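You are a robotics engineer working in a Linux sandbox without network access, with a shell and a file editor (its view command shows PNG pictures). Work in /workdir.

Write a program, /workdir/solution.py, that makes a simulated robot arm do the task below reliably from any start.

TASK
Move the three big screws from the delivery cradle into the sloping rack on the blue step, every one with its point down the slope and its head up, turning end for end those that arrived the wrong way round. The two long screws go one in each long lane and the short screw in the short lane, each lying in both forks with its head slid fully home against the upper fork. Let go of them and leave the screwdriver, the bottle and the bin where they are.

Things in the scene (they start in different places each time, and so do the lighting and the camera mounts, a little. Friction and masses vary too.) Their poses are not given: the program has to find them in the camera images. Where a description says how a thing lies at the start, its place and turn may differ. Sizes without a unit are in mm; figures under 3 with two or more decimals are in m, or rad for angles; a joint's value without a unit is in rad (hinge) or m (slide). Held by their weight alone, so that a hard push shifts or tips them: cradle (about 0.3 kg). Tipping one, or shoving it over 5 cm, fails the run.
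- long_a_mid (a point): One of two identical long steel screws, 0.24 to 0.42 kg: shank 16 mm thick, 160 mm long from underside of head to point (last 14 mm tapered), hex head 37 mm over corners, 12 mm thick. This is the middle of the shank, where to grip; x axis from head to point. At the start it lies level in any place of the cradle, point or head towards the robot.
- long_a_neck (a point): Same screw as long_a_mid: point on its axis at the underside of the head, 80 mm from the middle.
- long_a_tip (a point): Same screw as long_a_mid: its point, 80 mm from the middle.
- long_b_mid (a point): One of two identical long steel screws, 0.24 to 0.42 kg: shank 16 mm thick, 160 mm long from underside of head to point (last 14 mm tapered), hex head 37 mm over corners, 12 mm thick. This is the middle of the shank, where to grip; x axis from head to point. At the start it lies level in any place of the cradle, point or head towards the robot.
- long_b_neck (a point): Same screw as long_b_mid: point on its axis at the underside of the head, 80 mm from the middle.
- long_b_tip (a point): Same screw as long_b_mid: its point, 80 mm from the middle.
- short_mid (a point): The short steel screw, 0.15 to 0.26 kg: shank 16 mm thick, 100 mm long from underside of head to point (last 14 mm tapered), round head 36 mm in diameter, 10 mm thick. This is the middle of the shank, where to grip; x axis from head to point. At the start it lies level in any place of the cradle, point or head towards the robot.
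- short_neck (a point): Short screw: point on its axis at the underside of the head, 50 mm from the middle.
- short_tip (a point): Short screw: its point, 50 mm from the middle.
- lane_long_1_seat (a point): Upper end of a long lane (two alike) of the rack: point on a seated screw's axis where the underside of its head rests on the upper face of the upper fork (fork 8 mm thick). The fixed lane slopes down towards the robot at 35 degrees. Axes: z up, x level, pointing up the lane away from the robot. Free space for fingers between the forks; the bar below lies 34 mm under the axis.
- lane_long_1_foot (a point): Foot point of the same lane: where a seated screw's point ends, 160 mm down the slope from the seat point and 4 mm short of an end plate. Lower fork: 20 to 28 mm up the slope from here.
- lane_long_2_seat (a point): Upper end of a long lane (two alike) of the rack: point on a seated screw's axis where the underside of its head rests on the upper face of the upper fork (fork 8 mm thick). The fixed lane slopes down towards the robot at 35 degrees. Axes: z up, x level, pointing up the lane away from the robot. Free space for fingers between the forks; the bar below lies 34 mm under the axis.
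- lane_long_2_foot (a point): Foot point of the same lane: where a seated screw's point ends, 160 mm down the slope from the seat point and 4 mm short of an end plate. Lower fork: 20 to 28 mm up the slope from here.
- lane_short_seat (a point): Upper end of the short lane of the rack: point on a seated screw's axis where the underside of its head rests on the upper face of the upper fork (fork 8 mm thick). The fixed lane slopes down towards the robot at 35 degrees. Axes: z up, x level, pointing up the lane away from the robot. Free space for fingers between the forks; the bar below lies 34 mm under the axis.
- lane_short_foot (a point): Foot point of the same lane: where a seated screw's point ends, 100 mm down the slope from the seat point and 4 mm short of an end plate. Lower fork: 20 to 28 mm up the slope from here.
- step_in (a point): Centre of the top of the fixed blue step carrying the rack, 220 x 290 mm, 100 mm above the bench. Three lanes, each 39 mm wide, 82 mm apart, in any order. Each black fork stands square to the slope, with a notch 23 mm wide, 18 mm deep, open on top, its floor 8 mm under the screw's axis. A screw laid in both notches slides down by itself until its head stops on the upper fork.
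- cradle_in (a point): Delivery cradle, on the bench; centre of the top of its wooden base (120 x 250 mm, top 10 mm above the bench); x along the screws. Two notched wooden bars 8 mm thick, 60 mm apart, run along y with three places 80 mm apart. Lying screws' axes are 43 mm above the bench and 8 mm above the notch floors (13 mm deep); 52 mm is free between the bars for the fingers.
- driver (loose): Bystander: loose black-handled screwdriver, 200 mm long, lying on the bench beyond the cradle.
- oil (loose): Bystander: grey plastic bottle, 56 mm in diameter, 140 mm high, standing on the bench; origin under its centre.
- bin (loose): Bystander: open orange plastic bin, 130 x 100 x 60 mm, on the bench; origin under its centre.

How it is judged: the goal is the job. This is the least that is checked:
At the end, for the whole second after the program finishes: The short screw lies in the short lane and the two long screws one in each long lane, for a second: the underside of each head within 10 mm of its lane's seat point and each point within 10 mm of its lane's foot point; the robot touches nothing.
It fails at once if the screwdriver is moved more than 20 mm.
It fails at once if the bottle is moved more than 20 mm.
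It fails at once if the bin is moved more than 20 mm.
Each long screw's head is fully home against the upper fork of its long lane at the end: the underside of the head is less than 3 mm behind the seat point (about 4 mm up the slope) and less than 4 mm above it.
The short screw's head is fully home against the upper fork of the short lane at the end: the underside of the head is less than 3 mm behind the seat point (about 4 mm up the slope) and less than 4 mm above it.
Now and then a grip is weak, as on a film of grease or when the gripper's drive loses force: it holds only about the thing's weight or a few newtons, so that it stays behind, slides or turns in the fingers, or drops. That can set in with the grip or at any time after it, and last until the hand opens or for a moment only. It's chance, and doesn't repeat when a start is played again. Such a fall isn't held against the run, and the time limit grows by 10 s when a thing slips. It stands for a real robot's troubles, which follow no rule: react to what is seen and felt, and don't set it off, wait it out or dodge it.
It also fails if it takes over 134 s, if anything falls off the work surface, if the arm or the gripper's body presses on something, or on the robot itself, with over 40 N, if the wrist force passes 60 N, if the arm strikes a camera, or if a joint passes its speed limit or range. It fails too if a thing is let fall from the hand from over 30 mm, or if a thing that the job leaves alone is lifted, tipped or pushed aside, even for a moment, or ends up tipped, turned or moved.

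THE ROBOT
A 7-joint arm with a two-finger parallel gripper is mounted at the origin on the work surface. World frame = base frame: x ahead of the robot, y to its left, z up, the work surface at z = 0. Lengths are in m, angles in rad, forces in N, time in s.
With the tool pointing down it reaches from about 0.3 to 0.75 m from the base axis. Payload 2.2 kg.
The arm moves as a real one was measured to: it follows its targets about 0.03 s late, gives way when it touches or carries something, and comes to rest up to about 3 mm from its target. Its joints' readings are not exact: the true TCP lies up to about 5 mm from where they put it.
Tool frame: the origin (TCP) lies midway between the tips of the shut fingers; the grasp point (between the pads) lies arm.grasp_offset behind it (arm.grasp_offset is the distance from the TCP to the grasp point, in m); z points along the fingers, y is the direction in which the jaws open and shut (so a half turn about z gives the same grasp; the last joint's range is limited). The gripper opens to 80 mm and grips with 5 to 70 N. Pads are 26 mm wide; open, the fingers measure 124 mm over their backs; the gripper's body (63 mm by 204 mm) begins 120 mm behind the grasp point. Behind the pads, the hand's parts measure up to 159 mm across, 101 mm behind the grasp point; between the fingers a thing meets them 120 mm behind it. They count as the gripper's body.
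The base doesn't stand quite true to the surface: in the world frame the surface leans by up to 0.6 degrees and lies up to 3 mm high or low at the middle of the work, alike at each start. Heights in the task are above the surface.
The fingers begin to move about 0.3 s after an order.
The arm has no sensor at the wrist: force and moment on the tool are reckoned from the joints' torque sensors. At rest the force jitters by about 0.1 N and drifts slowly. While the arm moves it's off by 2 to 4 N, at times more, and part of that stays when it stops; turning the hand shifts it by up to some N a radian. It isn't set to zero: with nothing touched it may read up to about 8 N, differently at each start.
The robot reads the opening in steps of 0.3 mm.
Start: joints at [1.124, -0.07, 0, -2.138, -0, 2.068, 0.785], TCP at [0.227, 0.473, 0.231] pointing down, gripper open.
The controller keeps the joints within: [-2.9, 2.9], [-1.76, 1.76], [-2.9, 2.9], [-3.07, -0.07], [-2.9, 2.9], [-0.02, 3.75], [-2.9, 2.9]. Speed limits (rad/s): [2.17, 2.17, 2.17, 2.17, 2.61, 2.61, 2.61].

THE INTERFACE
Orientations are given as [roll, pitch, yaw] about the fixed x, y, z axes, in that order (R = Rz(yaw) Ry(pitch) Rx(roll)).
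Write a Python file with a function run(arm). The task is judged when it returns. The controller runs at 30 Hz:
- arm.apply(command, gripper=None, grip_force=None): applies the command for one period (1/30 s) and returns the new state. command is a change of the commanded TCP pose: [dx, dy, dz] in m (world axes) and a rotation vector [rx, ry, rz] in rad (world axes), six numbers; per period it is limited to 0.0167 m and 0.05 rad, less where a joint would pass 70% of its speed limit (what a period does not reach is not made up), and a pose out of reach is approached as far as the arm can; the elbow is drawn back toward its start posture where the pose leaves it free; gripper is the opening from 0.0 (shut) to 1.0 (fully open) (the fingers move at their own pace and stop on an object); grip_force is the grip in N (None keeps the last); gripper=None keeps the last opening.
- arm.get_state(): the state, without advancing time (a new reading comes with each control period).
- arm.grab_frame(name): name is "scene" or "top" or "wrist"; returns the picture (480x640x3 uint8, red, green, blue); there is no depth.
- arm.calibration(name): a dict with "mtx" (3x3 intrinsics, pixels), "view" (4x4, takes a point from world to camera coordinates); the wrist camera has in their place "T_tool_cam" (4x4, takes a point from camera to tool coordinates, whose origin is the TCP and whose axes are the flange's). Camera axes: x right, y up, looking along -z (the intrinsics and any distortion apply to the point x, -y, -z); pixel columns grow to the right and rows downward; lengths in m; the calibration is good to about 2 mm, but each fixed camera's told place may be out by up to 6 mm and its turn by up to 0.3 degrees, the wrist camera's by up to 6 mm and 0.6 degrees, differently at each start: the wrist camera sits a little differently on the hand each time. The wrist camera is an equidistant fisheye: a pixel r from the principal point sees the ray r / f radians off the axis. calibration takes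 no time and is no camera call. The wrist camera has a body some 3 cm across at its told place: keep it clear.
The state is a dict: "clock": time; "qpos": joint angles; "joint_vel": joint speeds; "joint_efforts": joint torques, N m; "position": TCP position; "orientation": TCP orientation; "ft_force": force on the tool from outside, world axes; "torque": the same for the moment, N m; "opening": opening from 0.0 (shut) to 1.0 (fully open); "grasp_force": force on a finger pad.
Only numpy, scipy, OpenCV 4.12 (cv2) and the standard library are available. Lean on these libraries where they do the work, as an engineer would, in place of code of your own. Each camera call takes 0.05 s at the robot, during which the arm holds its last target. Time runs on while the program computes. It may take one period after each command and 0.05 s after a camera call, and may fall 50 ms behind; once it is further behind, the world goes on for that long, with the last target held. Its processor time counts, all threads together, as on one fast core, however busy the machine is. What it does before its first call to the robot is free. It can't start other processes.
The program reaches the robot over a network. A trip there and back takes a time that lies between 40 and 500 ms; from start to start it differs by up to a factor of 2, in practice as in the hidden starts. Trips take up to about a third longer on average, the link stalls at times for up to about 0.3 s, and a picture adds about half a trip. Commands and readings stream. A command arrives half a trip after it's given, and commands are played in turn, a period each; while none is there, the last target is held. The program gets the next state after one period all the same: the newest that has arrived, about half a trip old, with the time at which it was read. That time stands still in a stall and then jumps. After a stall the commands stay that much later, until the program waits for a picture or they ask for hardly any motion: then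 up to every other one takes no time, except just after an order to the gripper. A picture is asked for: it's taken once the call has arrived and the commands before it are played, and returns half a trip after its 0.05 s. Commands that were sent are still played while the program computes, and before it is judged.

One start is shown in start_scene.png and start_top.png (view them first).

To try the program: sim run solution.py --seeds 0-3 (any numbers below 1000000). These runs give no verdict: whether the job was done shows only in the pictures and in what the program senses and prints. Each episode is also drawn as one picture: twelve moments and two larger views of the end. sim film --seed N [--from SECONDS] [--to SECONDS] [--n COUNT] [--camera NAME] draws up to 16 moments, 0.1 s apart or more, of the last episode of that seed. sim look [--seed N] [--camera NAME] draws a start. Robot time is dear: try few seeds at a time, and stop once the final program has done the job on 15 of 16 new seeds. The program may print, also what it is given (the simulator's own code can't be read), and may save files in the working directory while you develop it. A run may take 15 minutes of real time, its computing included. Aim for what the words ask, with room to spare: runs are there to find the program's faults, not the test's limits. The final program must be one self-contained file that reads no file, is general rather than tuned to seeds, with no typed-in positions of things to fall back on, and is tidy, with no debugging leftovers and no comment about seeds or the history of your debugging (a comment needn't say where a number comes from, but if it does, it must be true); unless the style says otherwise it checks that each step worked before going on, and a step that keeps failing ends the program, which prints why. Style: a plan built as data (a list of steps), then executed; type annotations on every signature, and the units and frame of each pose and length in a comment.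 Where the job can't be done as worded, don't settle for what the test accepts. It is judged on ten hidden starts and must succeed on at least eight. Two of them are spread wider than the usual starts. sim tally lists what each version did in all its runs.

View /workdir/start_scene.png

View /workdir/start_top.png

```bash
cd /workdir; ls -la; sim --help; sim run --help; sim film --help; sim look --help; nproc; python3 -c "import scipy,numpy,sys;print(scipy.__version__,numpy.__version__,sys.version)"; pip list 2>/dev/null
```

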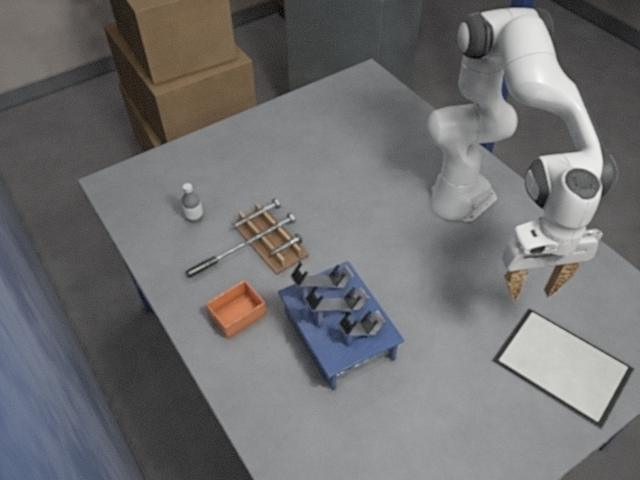

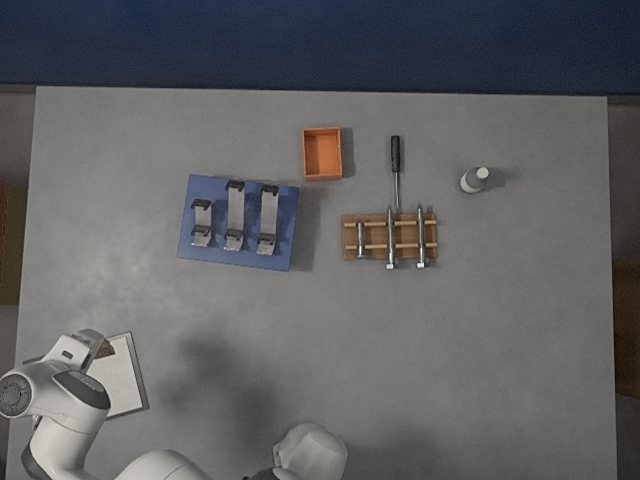

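```text
total 796
drwxr-xr-x  3 agent agent   4096 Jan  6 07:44 .
drwxr-xr-x 23 root  root    4096 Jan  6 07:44 ..
drwxr-xr-x  2 agent agent   4096 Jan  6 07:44 pics
-rw-r--r--  1 agent agent 416895 Jan  1  1970 start_scene.png
-rw-r--r--  1 agent agent 384894 Jan  1  1970 start_top.png
usage: sim [-h] {run,look,film,tally} ...

positional arguments:
  {run,look,film,tally}

options:
  -h, --help            show this help message and exit
usage: sim run [-h] [--seeds SEEDS] [--film] program

positional arguments:
  program

options:
  -h, --help     show this help message and exit
  --seeds SEEDS
  --film
usage: sim film [-h] [--seed SEED] [--from START] [--to STOP] [--n N]
                [--camera CAMERA]

options:
  -h, --help       show this help message and exit
  --seed SEED
  --from START
  --to STOP
  --n N
  --camera CAMERA
usage: sim look [-h] [--seed SEED] [--camera CAMERA]

options:
  -h, --help       show this help message and exit
  --seed SEED
  --camera CAMERA
4
1.16.1 2.3.5 3.13.15 (main, Aug  5 2026, 12:25:43) [GCC 15.3.0]
```

```bash
cd /workdir; for s in 0 1 2 3 4 5 6 7; do sim look --seed $s --camera top; done; sim look --seed 0 --camera wrist; ls -la pics; sim tally
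```

```bash
cd /workdir; mkdir -p dev data; cat > dev/p0.py <<'E'
import numpy as np, cv2, pickle, time, os
def run(arm):
    np.set_printoptions(precision=4,suppress=True)
    print([a for a in dir(arm) if not a.startswith('_')], arm.grasp_offset)
    print(arm.get_state())
    d={}
    for n in ('scene','top','wrist'):
        print(n,arm.calibration(n)); d[n]=(arm.calibration(n),arm.grab_frame(n)); print(arm.get_state()['clock'])
    for i in range(5): print(arm.apply(np.zeros(6))['clock'])
    print(os.getcwd())
    pickle.dump(d,open('data/s_%d.pkl'%int(time.time()*1000),'wb'))
E
sim run dev/p0.py --seeds 0; ls data pics
```

```text
picture: /workdir/pics/look_1.png
picture: /workdir/pics/look_2.png
picture: /workdir/pics/look_3.png
picture: /workdir/pics/look_4.png
picture: /workdir/pics/look_5.png
picture: /workdir/pics/look_6.png
picture: /workdir/pics/look_7.png
picture: /workdir/pics/look_8.png
picture: /workdir/pics/look_9.png
total 3364
drwxr-xr-x 2 agent agent   4096 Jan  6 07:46 .
drwxr-xr-x 3 agent agent   4096 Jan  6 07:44 ..
-rw-r--r-- 1 agent agent 383130 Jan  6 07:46 look_1.png
-rw-r--r-- 1 agent agent 375680 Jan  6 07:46 look_2.png
-rw-r--r-- 1 agent agent 380556 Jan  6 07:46 look_3.png
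-rw-r--r-- 1 agent agent 389917 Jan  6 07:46 look_4.png
-rw-r--r-- 1 agent agent 380324 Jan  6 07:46 look_5.png
-rw-r--r-- 1 agent agent 377563 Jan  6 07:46 look_6.png
-rw-r--r-- 1 agent agent 372179 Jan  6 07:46 look_7.png
-rw-r--r-- 1 agent agent 380759 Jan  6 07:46 look_8.png
-rw-r--r-- 1 agent agent 384547 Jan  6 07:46 look_9.png
no runs yet
```

```text
seed 0: ran (3.56 s)
  peaks (forces smoothed over 0.04 s; joint_speed as a share of its limit): {'wrist_N': 0.02, 'joint_speed': 0.0}
  printed:
    ['IKError', 'apply', 'calibration', 'get_state', 'grab_frame', 'grasp_offset'] 0.0189
    {'clock': 0.0, 'qpos': array([ 1.1237, -0.071 ,  0.    , -2.1407,  0.    ,  2.068 ,  0.785 ]), 'joint_vel': array([-0.0027, -0.0013, -0.0022, -0.0004,  0.0012,  0.0044,  0.0005]), 'joint_efforts': array([  0.9004, -29.8457,   0.8208,  24.2438,   0.8288,   2.2634,
            -0.059 ]), 'position': array([0.2265, 0.4725, 0.2303]), 'orientation': array([-3.1416,  0.0018,  1.1237]), 'ft_force': array([ 2.118 ,  2.1538, -3.4854]), 'torque': array([ 0.2545, -0.4903, -0.1498]), 'grasp_force': 0.0, 'opening': 0.9992670807453415}
    scene {'mtx': array([[609.7812,   0.    , 314.1143],
           [  0.    , 609.7812, 241.6947],
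           [  0.    ,   0.    ,   1.    ]]), 'view': array([[-0.8588,  0.5123,  0.0035,  0.4648],
           [-0.4   , -0.6746,  0.6204,  0.1211],
           [ 0.3202,  0.5314,  0.7843, -1.9851],
           [ 0.    ,  0.    ,  0.    ,  1.    ]])}
    0.4167
    top {'mtx': array([[585.6255,   0.    , 310.3007],
           [  0.    , 585.6255, 240.9882],
           [  0.    ,   0.    ,   1.    ]]), 'view': array([[-0.0073, -1.    ,  0.0026, -0.0198],
           [ 0.9906, -0.0069,  0.1366, -0.5737],
           [-0.1366,  0.0036,  0.9906, -1.5019],
           [ 0.    ,  0.    ,  0.    ,  1.    ]])}
    1.0917
    wrist {'mtx': array([[379.9499,   0.    , 317.7658],
           [  0.    , 379.9499, 234.8742],
           [  0.    ,   0.    ,   1.    ]]), 'T_tool_cam': array([[ 0.0001,  0.9704,  0.2413,  0.071 ],
           [ 1.    , -0.    , -0.0004,  0.0032],
           [-0.0004,  0.2413, -0.9704, -0.1848],
           [ 0.    ,  0.    ,  0.    ,  1.    ]])}
    1.6667
    1.7
    1.7333
    1.7667
    1.7917
    1.8
    /workdir
seed 0 drawn, picture: /workdir/pics/film_1_0.png
1 run
data:
s_1799221578734.pkl

pics:
film_1_0.png
look_1.png
look_2.png
look_3.png
look_4.png
look_5.png
look_6.png
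look_7.png
look_8.png
look_9.png
```

```bash
cd /workdir; python3 -c "
import cv2,numpy as np
im=[cv2.imread(f'pics/look_{i}.png') for i in range(1,10)]
cv2.imwrite('data/m.png',np.vstack([np.hstack(im[i:i+3]) for i in (0,3,6)]))
a=cv2.imread('start_top.png')[110:290,160:500]
cv2.imwrite('data/z.png',cv2.resize(a,None,fx=4,fy=4,interpolation=cv2.INTER_CUBIC))
"
```

View /workdir/data/m.png

View /workdir/data/z.png

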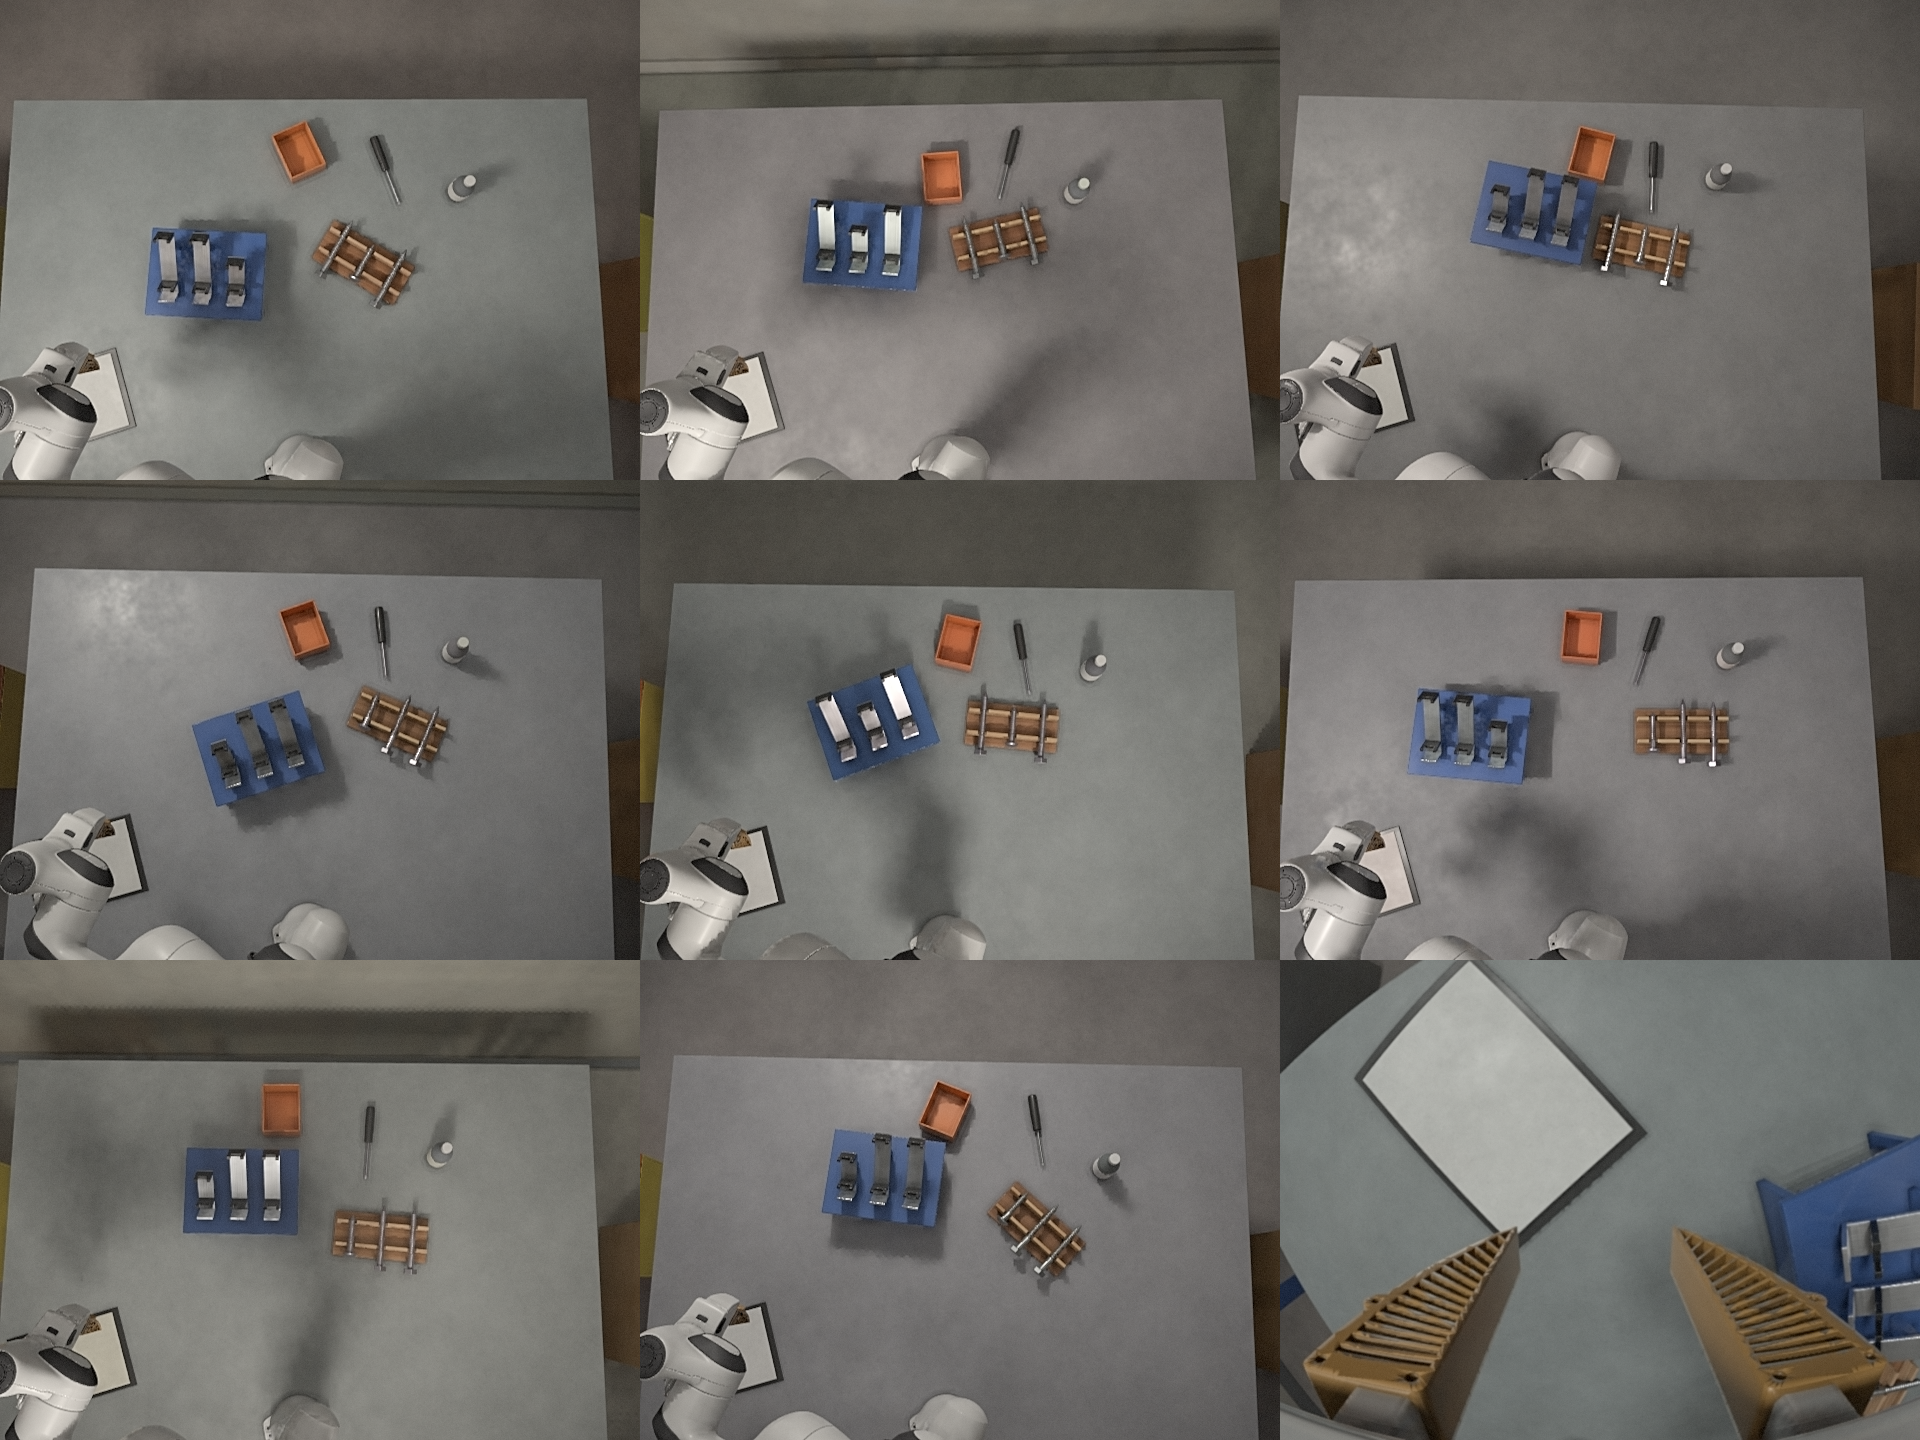

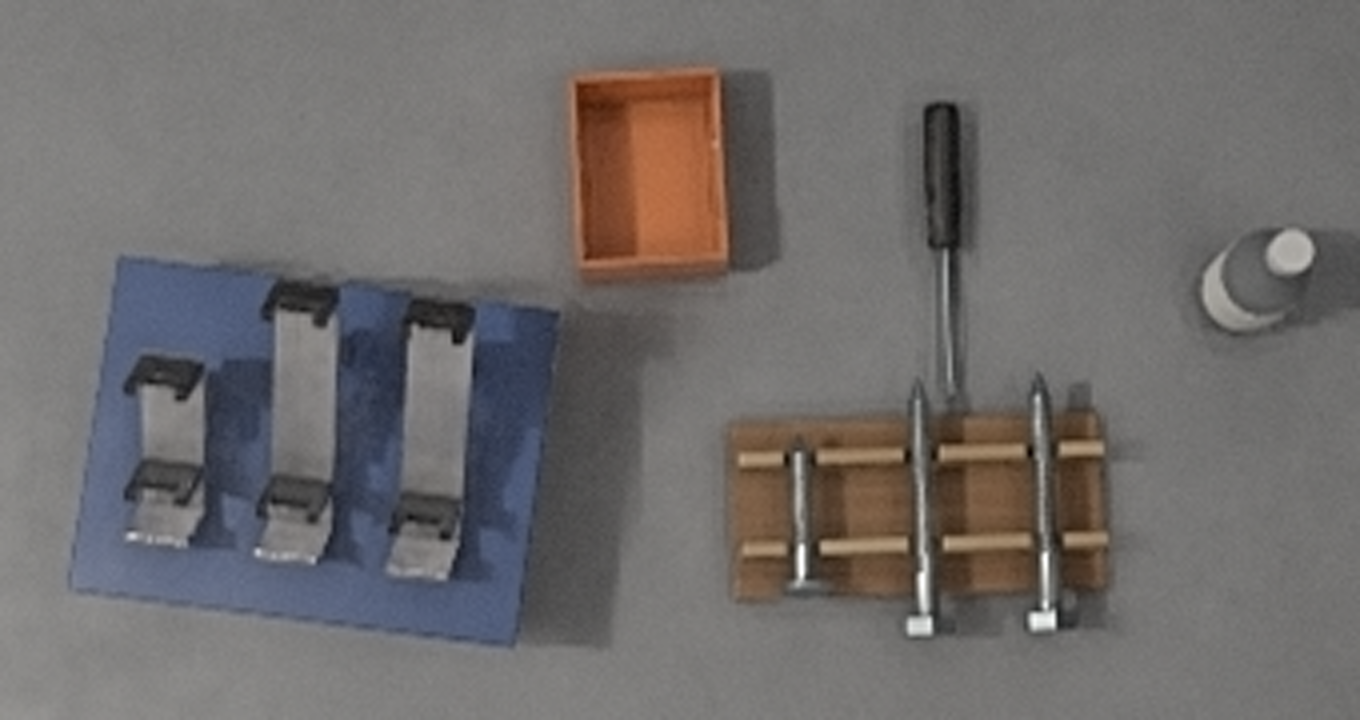

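```bash
cd /workdir; cat > dev/lib0.py <<'E'
import numpy as np, cv2, pickle, time
from scipy.spatial.transform import Rotation as Rot
def Rz(a): return Rot.from_euler('z',a).as_matrix()
def Ry(a): return Rot.from_euler('y',a).as_matrix()
DOWN=np.diag([1.,-1,-1])
DH=[(0,.333,0),(0,0,-np.pi/2),(0,.316,np.pi/2),(.0825,0,np.pi/2),(-.0825,.384,-np.pi/2),(0,0,np.pi/2),(.088,0,np.pi/2)]
def fk(q,L=0.107):
    T=np.eye(4)
    for (a,d,al),t in zip(DH,q):
        ca,sa,c,s=np.cos(al),np.sin(al),np.cos(t),np.sin(t)
        T=T@np.array([[c,-s,0,a],[s*ca,c*ca,-sa,-d*sa],[s*sa,c*sa,ca,d*ca],[0,0,0,1]])
    E=np.eye(4);E[:3,:3]=Rz(-np.pi/4);E[2,3]=L
    return T@E
def proj(cal,P):
    c=P@cal['view'][:3,:3].T+cal['view'][:3,3]
    K=cal['mtx']
    return np.stack([K[0,2]+K[0,0]*c[...,0]/-c[...,2],K[1,2]+K[1,1]*c[...,1]/c[...,2]],-1)
def coarse(cal,img):
    xs=np.arange(.2,.85,.002);ys=np.arange(-.55,.55,.002)
    X,Y=np.meshgrid(xs,ys,indexing='ij');out=[]
    for z,kind in((.1,0),(.015,1)):
        uv=proj(cal,np.stack([X,Y,X*0+z],-1)).astype(np.float32)
        h=cv2.cvtColor(cv2.GaussianBlur(cv2.remap(img,uv,None,1),(5,5),0),cv2.COLOR_RGB2HSV)
        m=cv2.inRange(h,(100,80,30),(125,255,255)) if kind==0 else cv2.inRange(h,(8,70,40),(22,200,255))
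        m=cv2.morphologyEx(m,cv2.MORPH_OPEN,np.ones((3,3)))
        m=cv2.morphologyEx(m,cv2.MORPH_CLOSE,np.ones((11,11)))
        c=max(cv2.findContours(m,0,1)[0],key=cv2.contourArea)[:,0,::-1]*.002+[xs[0],ys[0]]
        (cx,cy),(w,hh),a=cv2.minAreaRect(c.astype(np.float32))
        if w>hh:a+=90
        a=(a+90)%180-90
        print(kind,cx,cy,w,hh,a)
        out.append((np.array([cx,cy,z]),np.radians(a)))
    return out
class M:
    def __init__(s,arm):
        s.arm=arm;s.st=arm.get_state();s.p=s.st['position'].copy();s.R=Rot.from_euler('xyz',s.st['orientation']).as_matrix();s.log=[];s.shots=[]
    def ap(s,c,**k):
        s.st=s.arm.apply(c,**k);s.log.append((s.p.copy(),s.R.copy(),s.st))
    def go(s,p,R,v=.25,w=1.0):
        rv=Rot.from_matrix(R@s.R.T).as_rotvec();d=p-s.p
        n=int(30*max(np.linalg.norm(d)/v*1.57,np.linalg.norm(rv)/w*1.57,.4))
        u=(1-np.cos(np.linspace(0,np.pi,n+1)))/2
        for du in np.diff(u):
            s.p=s.p+d*du;s.R=Rot.from_rotvec(rv*du).as_matrix()@s.R
            s.ap(np.r_[d,rv]*du)
    def wait(s,t,**k):
        for i in range(int(t*30)):s.ap(np.zeros(6),**k)
    def shot(s,name,cam='wrist'):
        s.wait(.3);im=s.arm.grab_frame(cam);s.wait(.1)
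        s.shots.append((name,cam,im,s.st))
        R=Rot.from_euler('xyz',s.st['orientation']).as_matrix()
        print(name,round(s.st['clock'],2),'err',(s.st['position']-s.p)*1e3,np.degrees(Rot.from_matrix(R@s.R.T).as_rotvec()),'q',s.st['qpos'],'F',s.st['ft_force'])
    def save(s,tag):
        pickle.dump(dict(cal={n:s.arm.calibration(n) for n in('top','scene','wrist')},shots=s.shots,log=s.log),open('/workdir/data/%s_%d.pkl'%(tag,int(s.arm.calibration('top')['mtx'][0,2]*1000)),'wb'))
E
python3 - <<'E'
import sys;sys.path.insert(0,'dev')
from lib0 import *
T=fk([ 1.1237, -0.071 ,  0.    , -2.1407,  0.    ,  2.068 ,  0.785 ]);print(T, np.linalg.inv(T)@[0.2265, 0.4725, 0.2303,1])
import glob
d=pickle.load(open(glob.glob('data/s_*')[0],'rb'))
for i in range(1,9): coarse(d['top'][0],cv2.imread(f'pics/look_{i}.png')[...,::-1].copy())
E
cat dev/lib0.py - > dev/p1.py <<'E'
def run(arm):
    np.set_printoptions(precision=2,suppress=True)
    m=M(arm)
    m.shot('top','top');m.shot('scene','scene');m.shot('start')
    (sp,sa),(cp,ca)=coarse(arm.calibration('top'),m.shots[0][2])
    Rs=Rz(sa);Rc=Rz(ca)
    m.go(m.p+[0,0,.1],m.R)
    m.go(sp+Rs@[-.03,0,.22],Rs@DOWN);m.shot('rack_v')
    m.go(sp+Rs@[-.03,0,.22],Rs@Rz(np.pi/2)@DOWN);m.shot('rack_v90')
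    m.go(sp+Rs@[0,.1,.22],Rs@Rz(np.pi/2)@Ry(.5)@DOWN);m.shot('rack_side')
    Rt=Rs@Ry(-np.radians(35))@DOWN
    m.go(sp+Rs@[-.06,0,.22],Rt);m.shot('rack_t')
    for y in(.082,0,-.082):
        m.go(sp+Rs@[-.04,y,.17],Rt);m.shot('lane')
    m.wait(1,gripper=.2);m.shot('lane_g');m.wait(1,gripper=0);m.shot('lane_0');m.wait(.1,gripper=1)
    m.go(sp+Rs@[-.04,-.082,.22],Rt)
    m.go(cp+Rc@[-.02,0,.26],Rc@DOWN);m.shot('cr_hi')
    m.go(cp+Rc@[-.02,0,.12],Rc@DOWN);m.shot('cr')
    m.go(cp+Rc@[0,-.08,.08],Rc@DOWN);m.shot('cr_lo')
    m.go(cp+Rc@[0,-.08,.15],Rc@DOWN)
    m.go(cp+Rc@[0,-.08,.15],Rc@Rz(1.5)@DOWN);m.shot('cr90')
    m.go(cp+Rc@[0,-.08,.15],Rc@Rz(2.9)@DOWN);m.shot('cr180')
    m.save('a')
E
sim run dev/p1.py --seeds 0-1
```

```text
[[ 4.31989415e-01  9.01878376e-01 -7.34993116e-04  2.26706361e-01]
 [ 9.01877074e-01 -4.31990040e-01 -1.53289998e-03  4.72818272e-01]
 [-1.69999905e-03 -6.76877432e-07 -9.99998555e-01  4.35621028e-01]
 [ 0.00000000e+00  0.00000000e+00  0.00000000e+00  1.00000000e+00]] [-2.71426231e-05 -4.84830728e-05  2.05321371e-01  1.00000000e+00]
0 0.4870176911354065 0.2382654845714569 0.28722909092903137 0.21778324246406555 -3.8140716552734375
1 0.5195775628089905 -0.16366204619407654 0.25197452306747437 0.12396888434886932 -30.718902587890625
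0 0.5602859854698181 0.19775216281414032 0.2816345691680908 0.21337184309959412 -4.6668548583984375
1 0.5804184675216675 -0.15175750851631165 0.12470447272062302 0.24987217783927917 13.392501831054688
0 0.6403867602348328 0.11891768872737885 0.2788226008415222 0.2118951976299286 -12.011474609375
1 0.5641544461250305 -0.159288227558136 0.25159820914268494 0.12601113319396973 -12.242340087890625
0 0.497821569442749 0.10813400149345398 0.213459312915802 0.28215089440345764 18.10376739501953
1 0.5687670707702637 -0.25571227073669434 0.2471231073141098 0.12099601328372955 -24.443954467773438
0 0.5652035474777222 0.1719769388437271 0.21187525987625122 0.28077489137649536 20.09524917602539
1 0.5611436367034912 -0.18642091751098633 0.24564971029758453 0.12070212513208389 -6.170166015625
0 0.5320263504981995 0.27951592206954956 0.2865809500217438 0.21652673184871674 -5.640556335449219
1 0.5479999780654907 -0.26500001549720764 0.119999960064888 0.24599997699260712 0.0
0 0.5923433303833008 0.1530187577009201 0.275544673204422 0.20831497013568878 -1.6365814208984375
1 0.48187124729156494 -0.20775602757930756 0.24879738688468933 0.12039407342672348 -5.856025695800781
0 0.6252003908157349 0.14489084482192993 0.28438398241996765 0.21352969110012054 -7.532600402832031
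1 0.5016655921936035 -0.2502952814102173 0.24807307124137878 0.12092649936676025 -43.36343002319336
seed 0: ran (41.7 s)
  peaks (forces smoothed over 0.04 s; joint_speed as a share of its limit): {'wrist_N': 3.97, 'joint_speed': 0.74}
  printed:
    top 0.81 err [-0.   -0.01 -0.02] [-0.  0.  0.] q [ 1.12 -0.07  0.   -2.14  0.    2.07  0.79] F [ 2.12  1.98 -3.51]
    scene 1.8 err [-0.  0.  0.] [ 0. -0.  0.] q [ 1.12 -0.07  0.   -2.14  0.    2.07  0.79] F [ 2.36  2.03 -3.53]
    start 2.87 err [0.02 0.   0.01] [ 0. -0.  0.] q [ 1.12 -0.07 -0.   -2.14  0.    2.07  0.78] F [ 2.32  2.07 -3.7 ]
    0 0.48575228452682495 0.2374187856912613 0.2874721884727478 0.21730437874794006 -3.0940704345703125
    1 0.519697904586792 -0.16358089447021484 0.2522040605545044 0.1236671432852745 -30.837833404541016
    rack_v 6.59 err [-0.19  0.04  0.15] [-0.06 -0.1  -0.06] q [ 0.67 -0.15 -0.18 -2.   -0.03  1.85  1.35] F [ 7.95 -2.44 -4.39]
    rack_v90 10.17 err [-0.05 -0.38  0.08] [-0.06 -0.08 -0.11] q [ 0.61 -0.15 -0.12 -2.   -0.02  1.85 -0.23] F [-1.71  1.6  -4.52]
    rack_side 12.07 err [-0.84 -4.4   0.11] [ 1.31 -0.09 -0.05] q [ 0.79  0.47 -0.02 -1.19 -0.32  1.31  0.01] F [ 0.03  1.32 -7.8 ]
    rack_t 16.03 err [-1.44 -3.6  -0.39] [-0.04 -1.2   0.04] q [ 0.49 -0.63  0.18 -2.64 -0.48  2.46  1.8 ] F [ 6.95 -2.99 -0.5 ]
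    lane 17.7 err [-1.18 -3.48  0.  ] [ 0.05 -1.31  0.07] q [ 0.42 -0.34  0.34 -2.5  -0.62  2.54  2.06] F [ 5.95 -5.19 -1.49]
    lane 19.31 err [-1.41 -3.88  0.05] [ 0.02 -1.45  0.09] q [ 0.43 -0.52  0.18 -2.69 -0.6   2.62  1.9 ] F [ 6.93 -3.92 -0.56]
    lane 20.97 err [-1.87 -4.22 -0.08] [-0.06 -1.38 -0.05] q [ 0.4  -0.69  0.03 -2.84 -0.58  2.65  1.71] F [ 8.26 -3.62 -0.21]
    lane_g 23.09 err [-1.38 -3.97  0.21] [-0.08 -1.35 -0.07] q [ 0.37 -0.69  0.06 -2.84 -0.54  2.66  1.68] F [ 7.67 -2.43 -0.35]
    lane_0 25.34 err [-1.14 -3.74 -0.09] [-0.08 -1.31 -0.06] q [ 0.34 -0.69  0.09 -2.84 -0.5   2.67  1.66] F [ 6.97 -2.93 -0.33]
    cr_hi 29.07 err [-1.21 -4.17  0.29] [-0.84 -1.26 -0.07] q [ 0.02 -0.13 -0.3  -2.09 -0.05  1.99  1.06] F [ 8.49 -5.91 -3.82]
    cr 31.16 err [-1.27 -4.08 -0.  ] [-0.83 -1.22 -0.08] q [-0.1   0.03 -0.2  -2.29 -0.    2.34  1.02] F [ 7.51 -7.19 -3.06]
    cr_lo 32.9 err [-1.45 -3.46  0.25] [-0.69 -1.25 -0.03] q [-0.26  0.12 -0.2  -2.29  0.03  2.44  0.84] F [ 6.5  -7.38 -2.91]
    cr90 36.79 err [-1.73 -4.24  0.26] [ 0.91 -0.87 -0.05] q [-0.41  0.02 -0.06 -2.21  0.03  2.24 -0.66] F [ 3.42  2.99 -2.47]
    cr180 40.04 err [-0.74 -3.42  0.38] [ 0.95  0.74 -0.1 ] q [-0.45  0.04 -0.01 -2.18  0.01  2.2  -2.04] F [-6.73 -0.11 -3.45]
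seed 1: ran (38.67 s)
  peaks (forces smoothed over 0.04 s; joint_speed as a share of its limit): {'wrist_N': 3.79, 'joint_speed': 0.75}
  printed:
    top 0.75 err [-0.    0.    0.01] [ 0. -0.  0.] q [ 1.12 -0.07 -0.   -2.14  0.    2.07  0.79] F [-0.27 -3.3  -0.99]
    scene 1.68 err [-0.02 -0.   -0.02] [-0.  0. -0.] q [ 1.12 -0.07 -0.   -2.14  0.    2.07  0.79] F [-0.28 -3.37 -0.79]
    start 2.55 err [ 0.   -0.01 -0.  ] [-0.  0. -0.] q [ 1.12 -0.07 -0.   -2.14  0.    2.07  0.78] F [-0.34 -3.32 -0.85]
    0 0.557306706905365 0.21529707312583923 0.2868082821369171 0.2177111953496933 -5.3145599365234375
    1 0.573371410369873 -0.13955043256282806 0.12545455992221832 0.25395363569259644 12.43955135345459
    rack_v 6.56 err [ 0.4   0.47 -0.37] [ 0.02 -0.16  0.01] q [ 0.6   0.02 -0.21 -1.8   0.    1.82  1.27] F [-7.46 -1.79 -1.48]
    rack_v90 9.85 err [ 0.47  0.84 -0.34] [ 0.17 -0.11 -0.12] q [ 0.46  0.02 -0.07 -1.8   0.    1.82 -0.3 ] F [ 0.66 -0.24 -0.27]
    rack_side 11.64 err [ -3.92 -12.03   0.  ] [ 3.7  -0.27  0.02] q [ 0.68  0.63 -0.04 -0.92 -0.31  1.27 -0.1 ] F [ 2.62 -0.39 -0.19]
    rack_t 15.45 err [ -4.04 -11.61  -0.11] [-0.39 -3.65  0.07] q [ 0.36 -0.49  0.15 -2.57 -0.58  2.58  1.81] F [-7.1  -1.64 -3.58]
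    lane 16.99 err [ -4.29 -11.35   0.  ] [-0.22 -3.65  0.1 ] q [ 0.3  -0.22  0.32 -2.41 -0.76  2.61  2.09] F [-8.52 -2.32 -2.4 ]
    lane 18.4 err [ -4.7  -12.    -0.03] [-0.35 -3.75 -0.01] q [ 0.29 -0.37  0.17 -2.59 -0.72  2.71  1.94] F [-6.62 -0.47 -1.49]
    lane 19.78 err [ -5.07 -11.91   0.36] [-0.37 -3.75 -0.01] q [ 0.24 -0.51  0.04 -2.73 -0.67  2.79  1.73] F [-7.8  -3.77 -3.49]
    lane_g 21.69 err [ -4.12 -11.69   0.09] [-0.37 -3.69 -0.02] q [ 0.18 -0.51  0.1  -2.73 -0.6   2.81  1.68] F [-7.63 -4.57 -3.21]
    lane_0 23.65 err [ -3.96 -11.52  -0.11] [-0.36 -3.66 -0.01] q [ 0.14 -0.51  0.15 -2.74 -0.55  2.82  1.64] F [-7.48 -3.85 -2.45]
    cr_hi 26.8 err [ -4.1  -12.55  -0.12] [ 0.64 -3.69 -0.02] q [ 0.1  -0.01 -0.39 -1.97  0.03  2.02  0.27] F [-3.97 -3.86 -1.09]
    cr 28.7 err [ -4.1  -11.53  -0.22] [ 0.87 -3.71 -0.04] q [-0.05  0.14 -0.24 -2.16  0.09  2.35  0.22] F [-3.14 -4.53 -1.66]
    cr_lo 30.13 err [ -4.32 -11.65  -0.  ] [ 0.9  -3.69  0.07] q [-0.22  0.36 -0.17 -1.96  0.14  2.36  0.08] F [-4.88 -3.38 -1.13]
    cr90 33.89 err [ -3.98 -11.44   0.4 ] [ 3.67  0.37 -0.06] q [-0.45  0.33  0.06 -1.78  0.04  2.08 -1.35] F [ 1.08 -0.49 -0.85]
    cr180 37.02 err [ -3.64 -11.77   0.38] [ 0.04  3.73 -0.04] q [-0.48  0.36  0.13 -1.73 -0.07  2.03 -2.65] F [ 0.08  4.99 -1.05]
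seed 0 drawn, picture: /workdir/pics/film_3_0.png
seed 1 drawn, picture: /workdir/pics/film_3_1.png
2 run
```

```bash
cd /workdir; ls data; cat > dev/mont.py <<'E'
import sys,pickle,cv2,numpy as np
def mont(ims,out,cols=3,s=1):
    ims=[cv2.resize(i,None,fx=s,fy=s,interpolation=cv2.INTER_CUBIC if s>1 else cv2.INTER_AREA) for i in ims]
    while len(ims)%cols: ims.append(ims[0]*0)
    cv2.imwrite(out,np.vstack([np.hstack(ims[i:i+cols]) for i in range(0,len(ims),cols)])[...,::-1])
E
python3 - <<'E'
import sys,glob,os;sys.path.insert(0,'dev')
from mont import *
for k,f in enumerate(sorted(glob.glob('data/a_*'),key=os.path.getmtime)):
    d=pickle.load(open(f,'rb'));print(f,d['cal']['wrist'])
    mont([s[2] for s in d['shots'] if s[0] in('rack_v','rack_v90','rack_side','rack_t','lane_g','lane_0','cr_hi','cr','cr_lo','cr90','cr180','scene')],f'data/m{k}.png')
E
```

View /workdir/data/m0.png

View /workdir/data/m1.png

```text
a_310300.pkl
m.png
s_1799221578734.pkl
z.png
data/a_310300.pkl {'mtx': array([[379.94991025,   0.        , 317.76581576],
       [  0.        , 379.94991025, 234.87417007],
       [  0.        ,   0.        ,   1.        ]]), 'T_tool_cam': array([[ 1.31590825e-04,  9.70442635e-01,  2.41331879e-01,
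         7.10330674e-02],
       [ 9.99999926e-01, -4.05096669e-05, -3.82371809e-04,
         3.21349680e-03],
       [-3.61293632e-04,  2.41331911e-01, -9.70442568e-01,
        -1.84757736e-01],
       [ 0.00000000e+00,  0.00000000e+00,  0.00000000e+00,
         1.00000000e+00]])}
```

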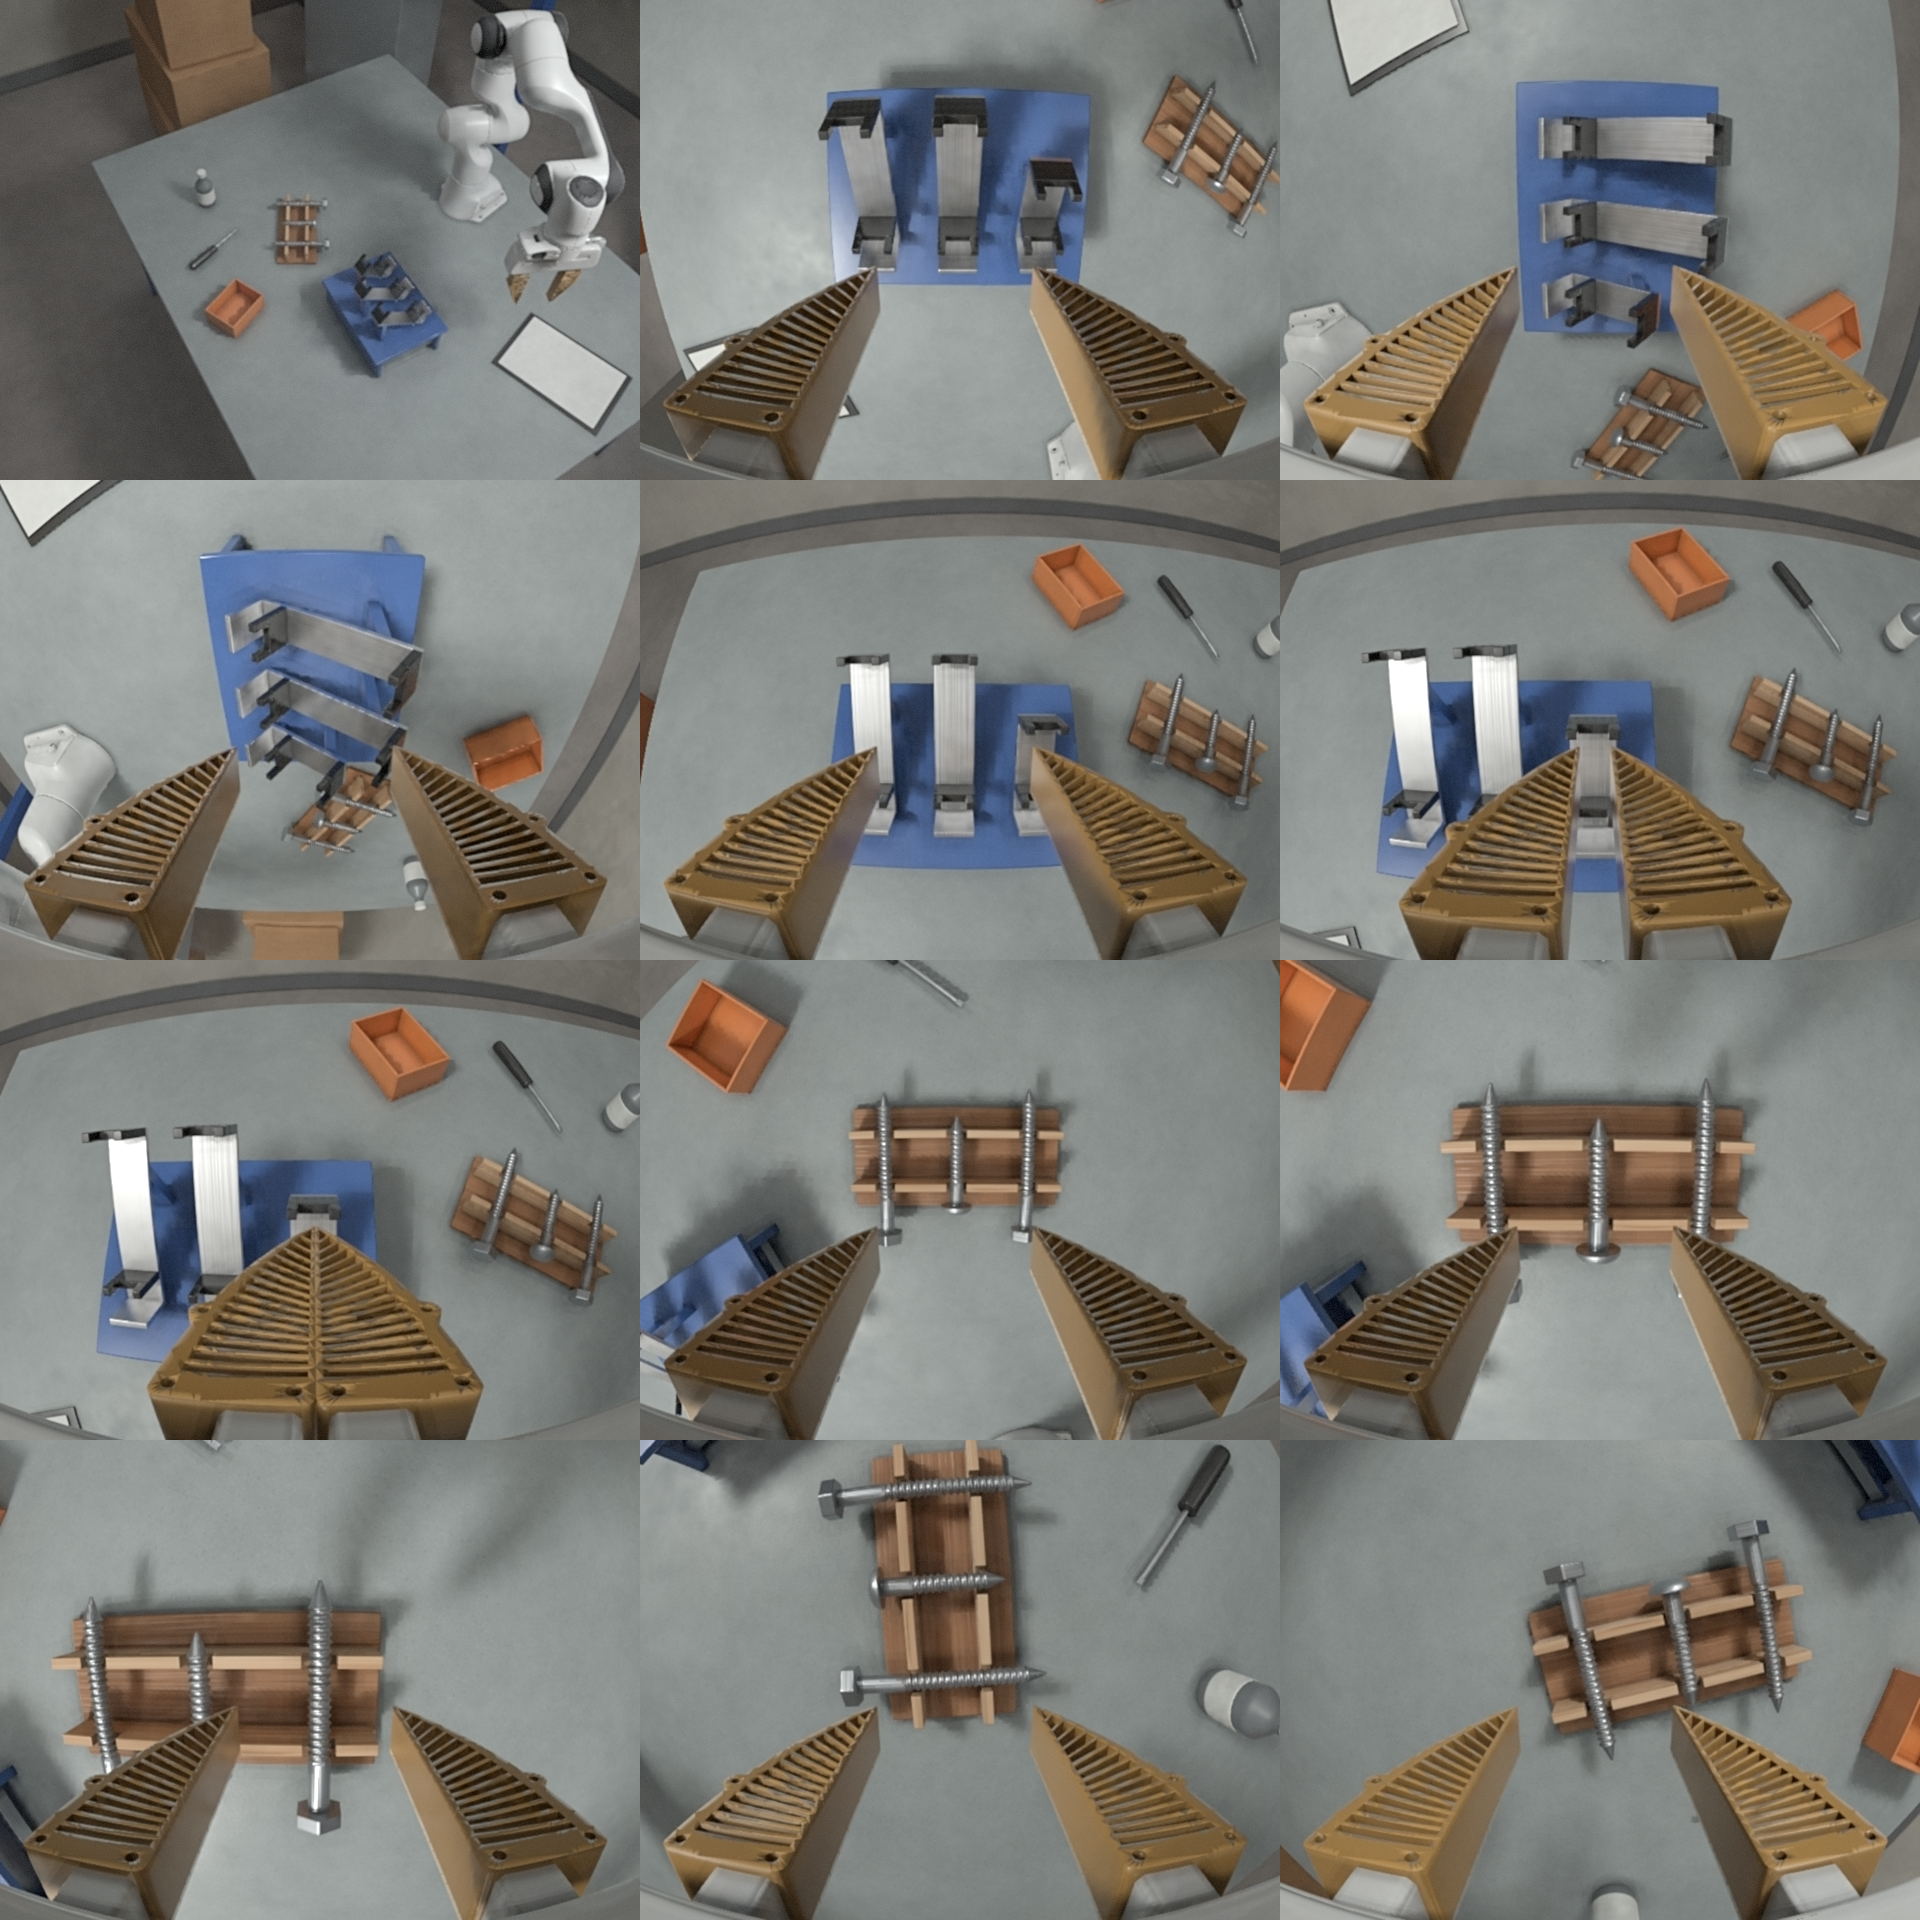

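```text
The path /workdir/data/m1.png does not exist. Please provide a valid path.
```

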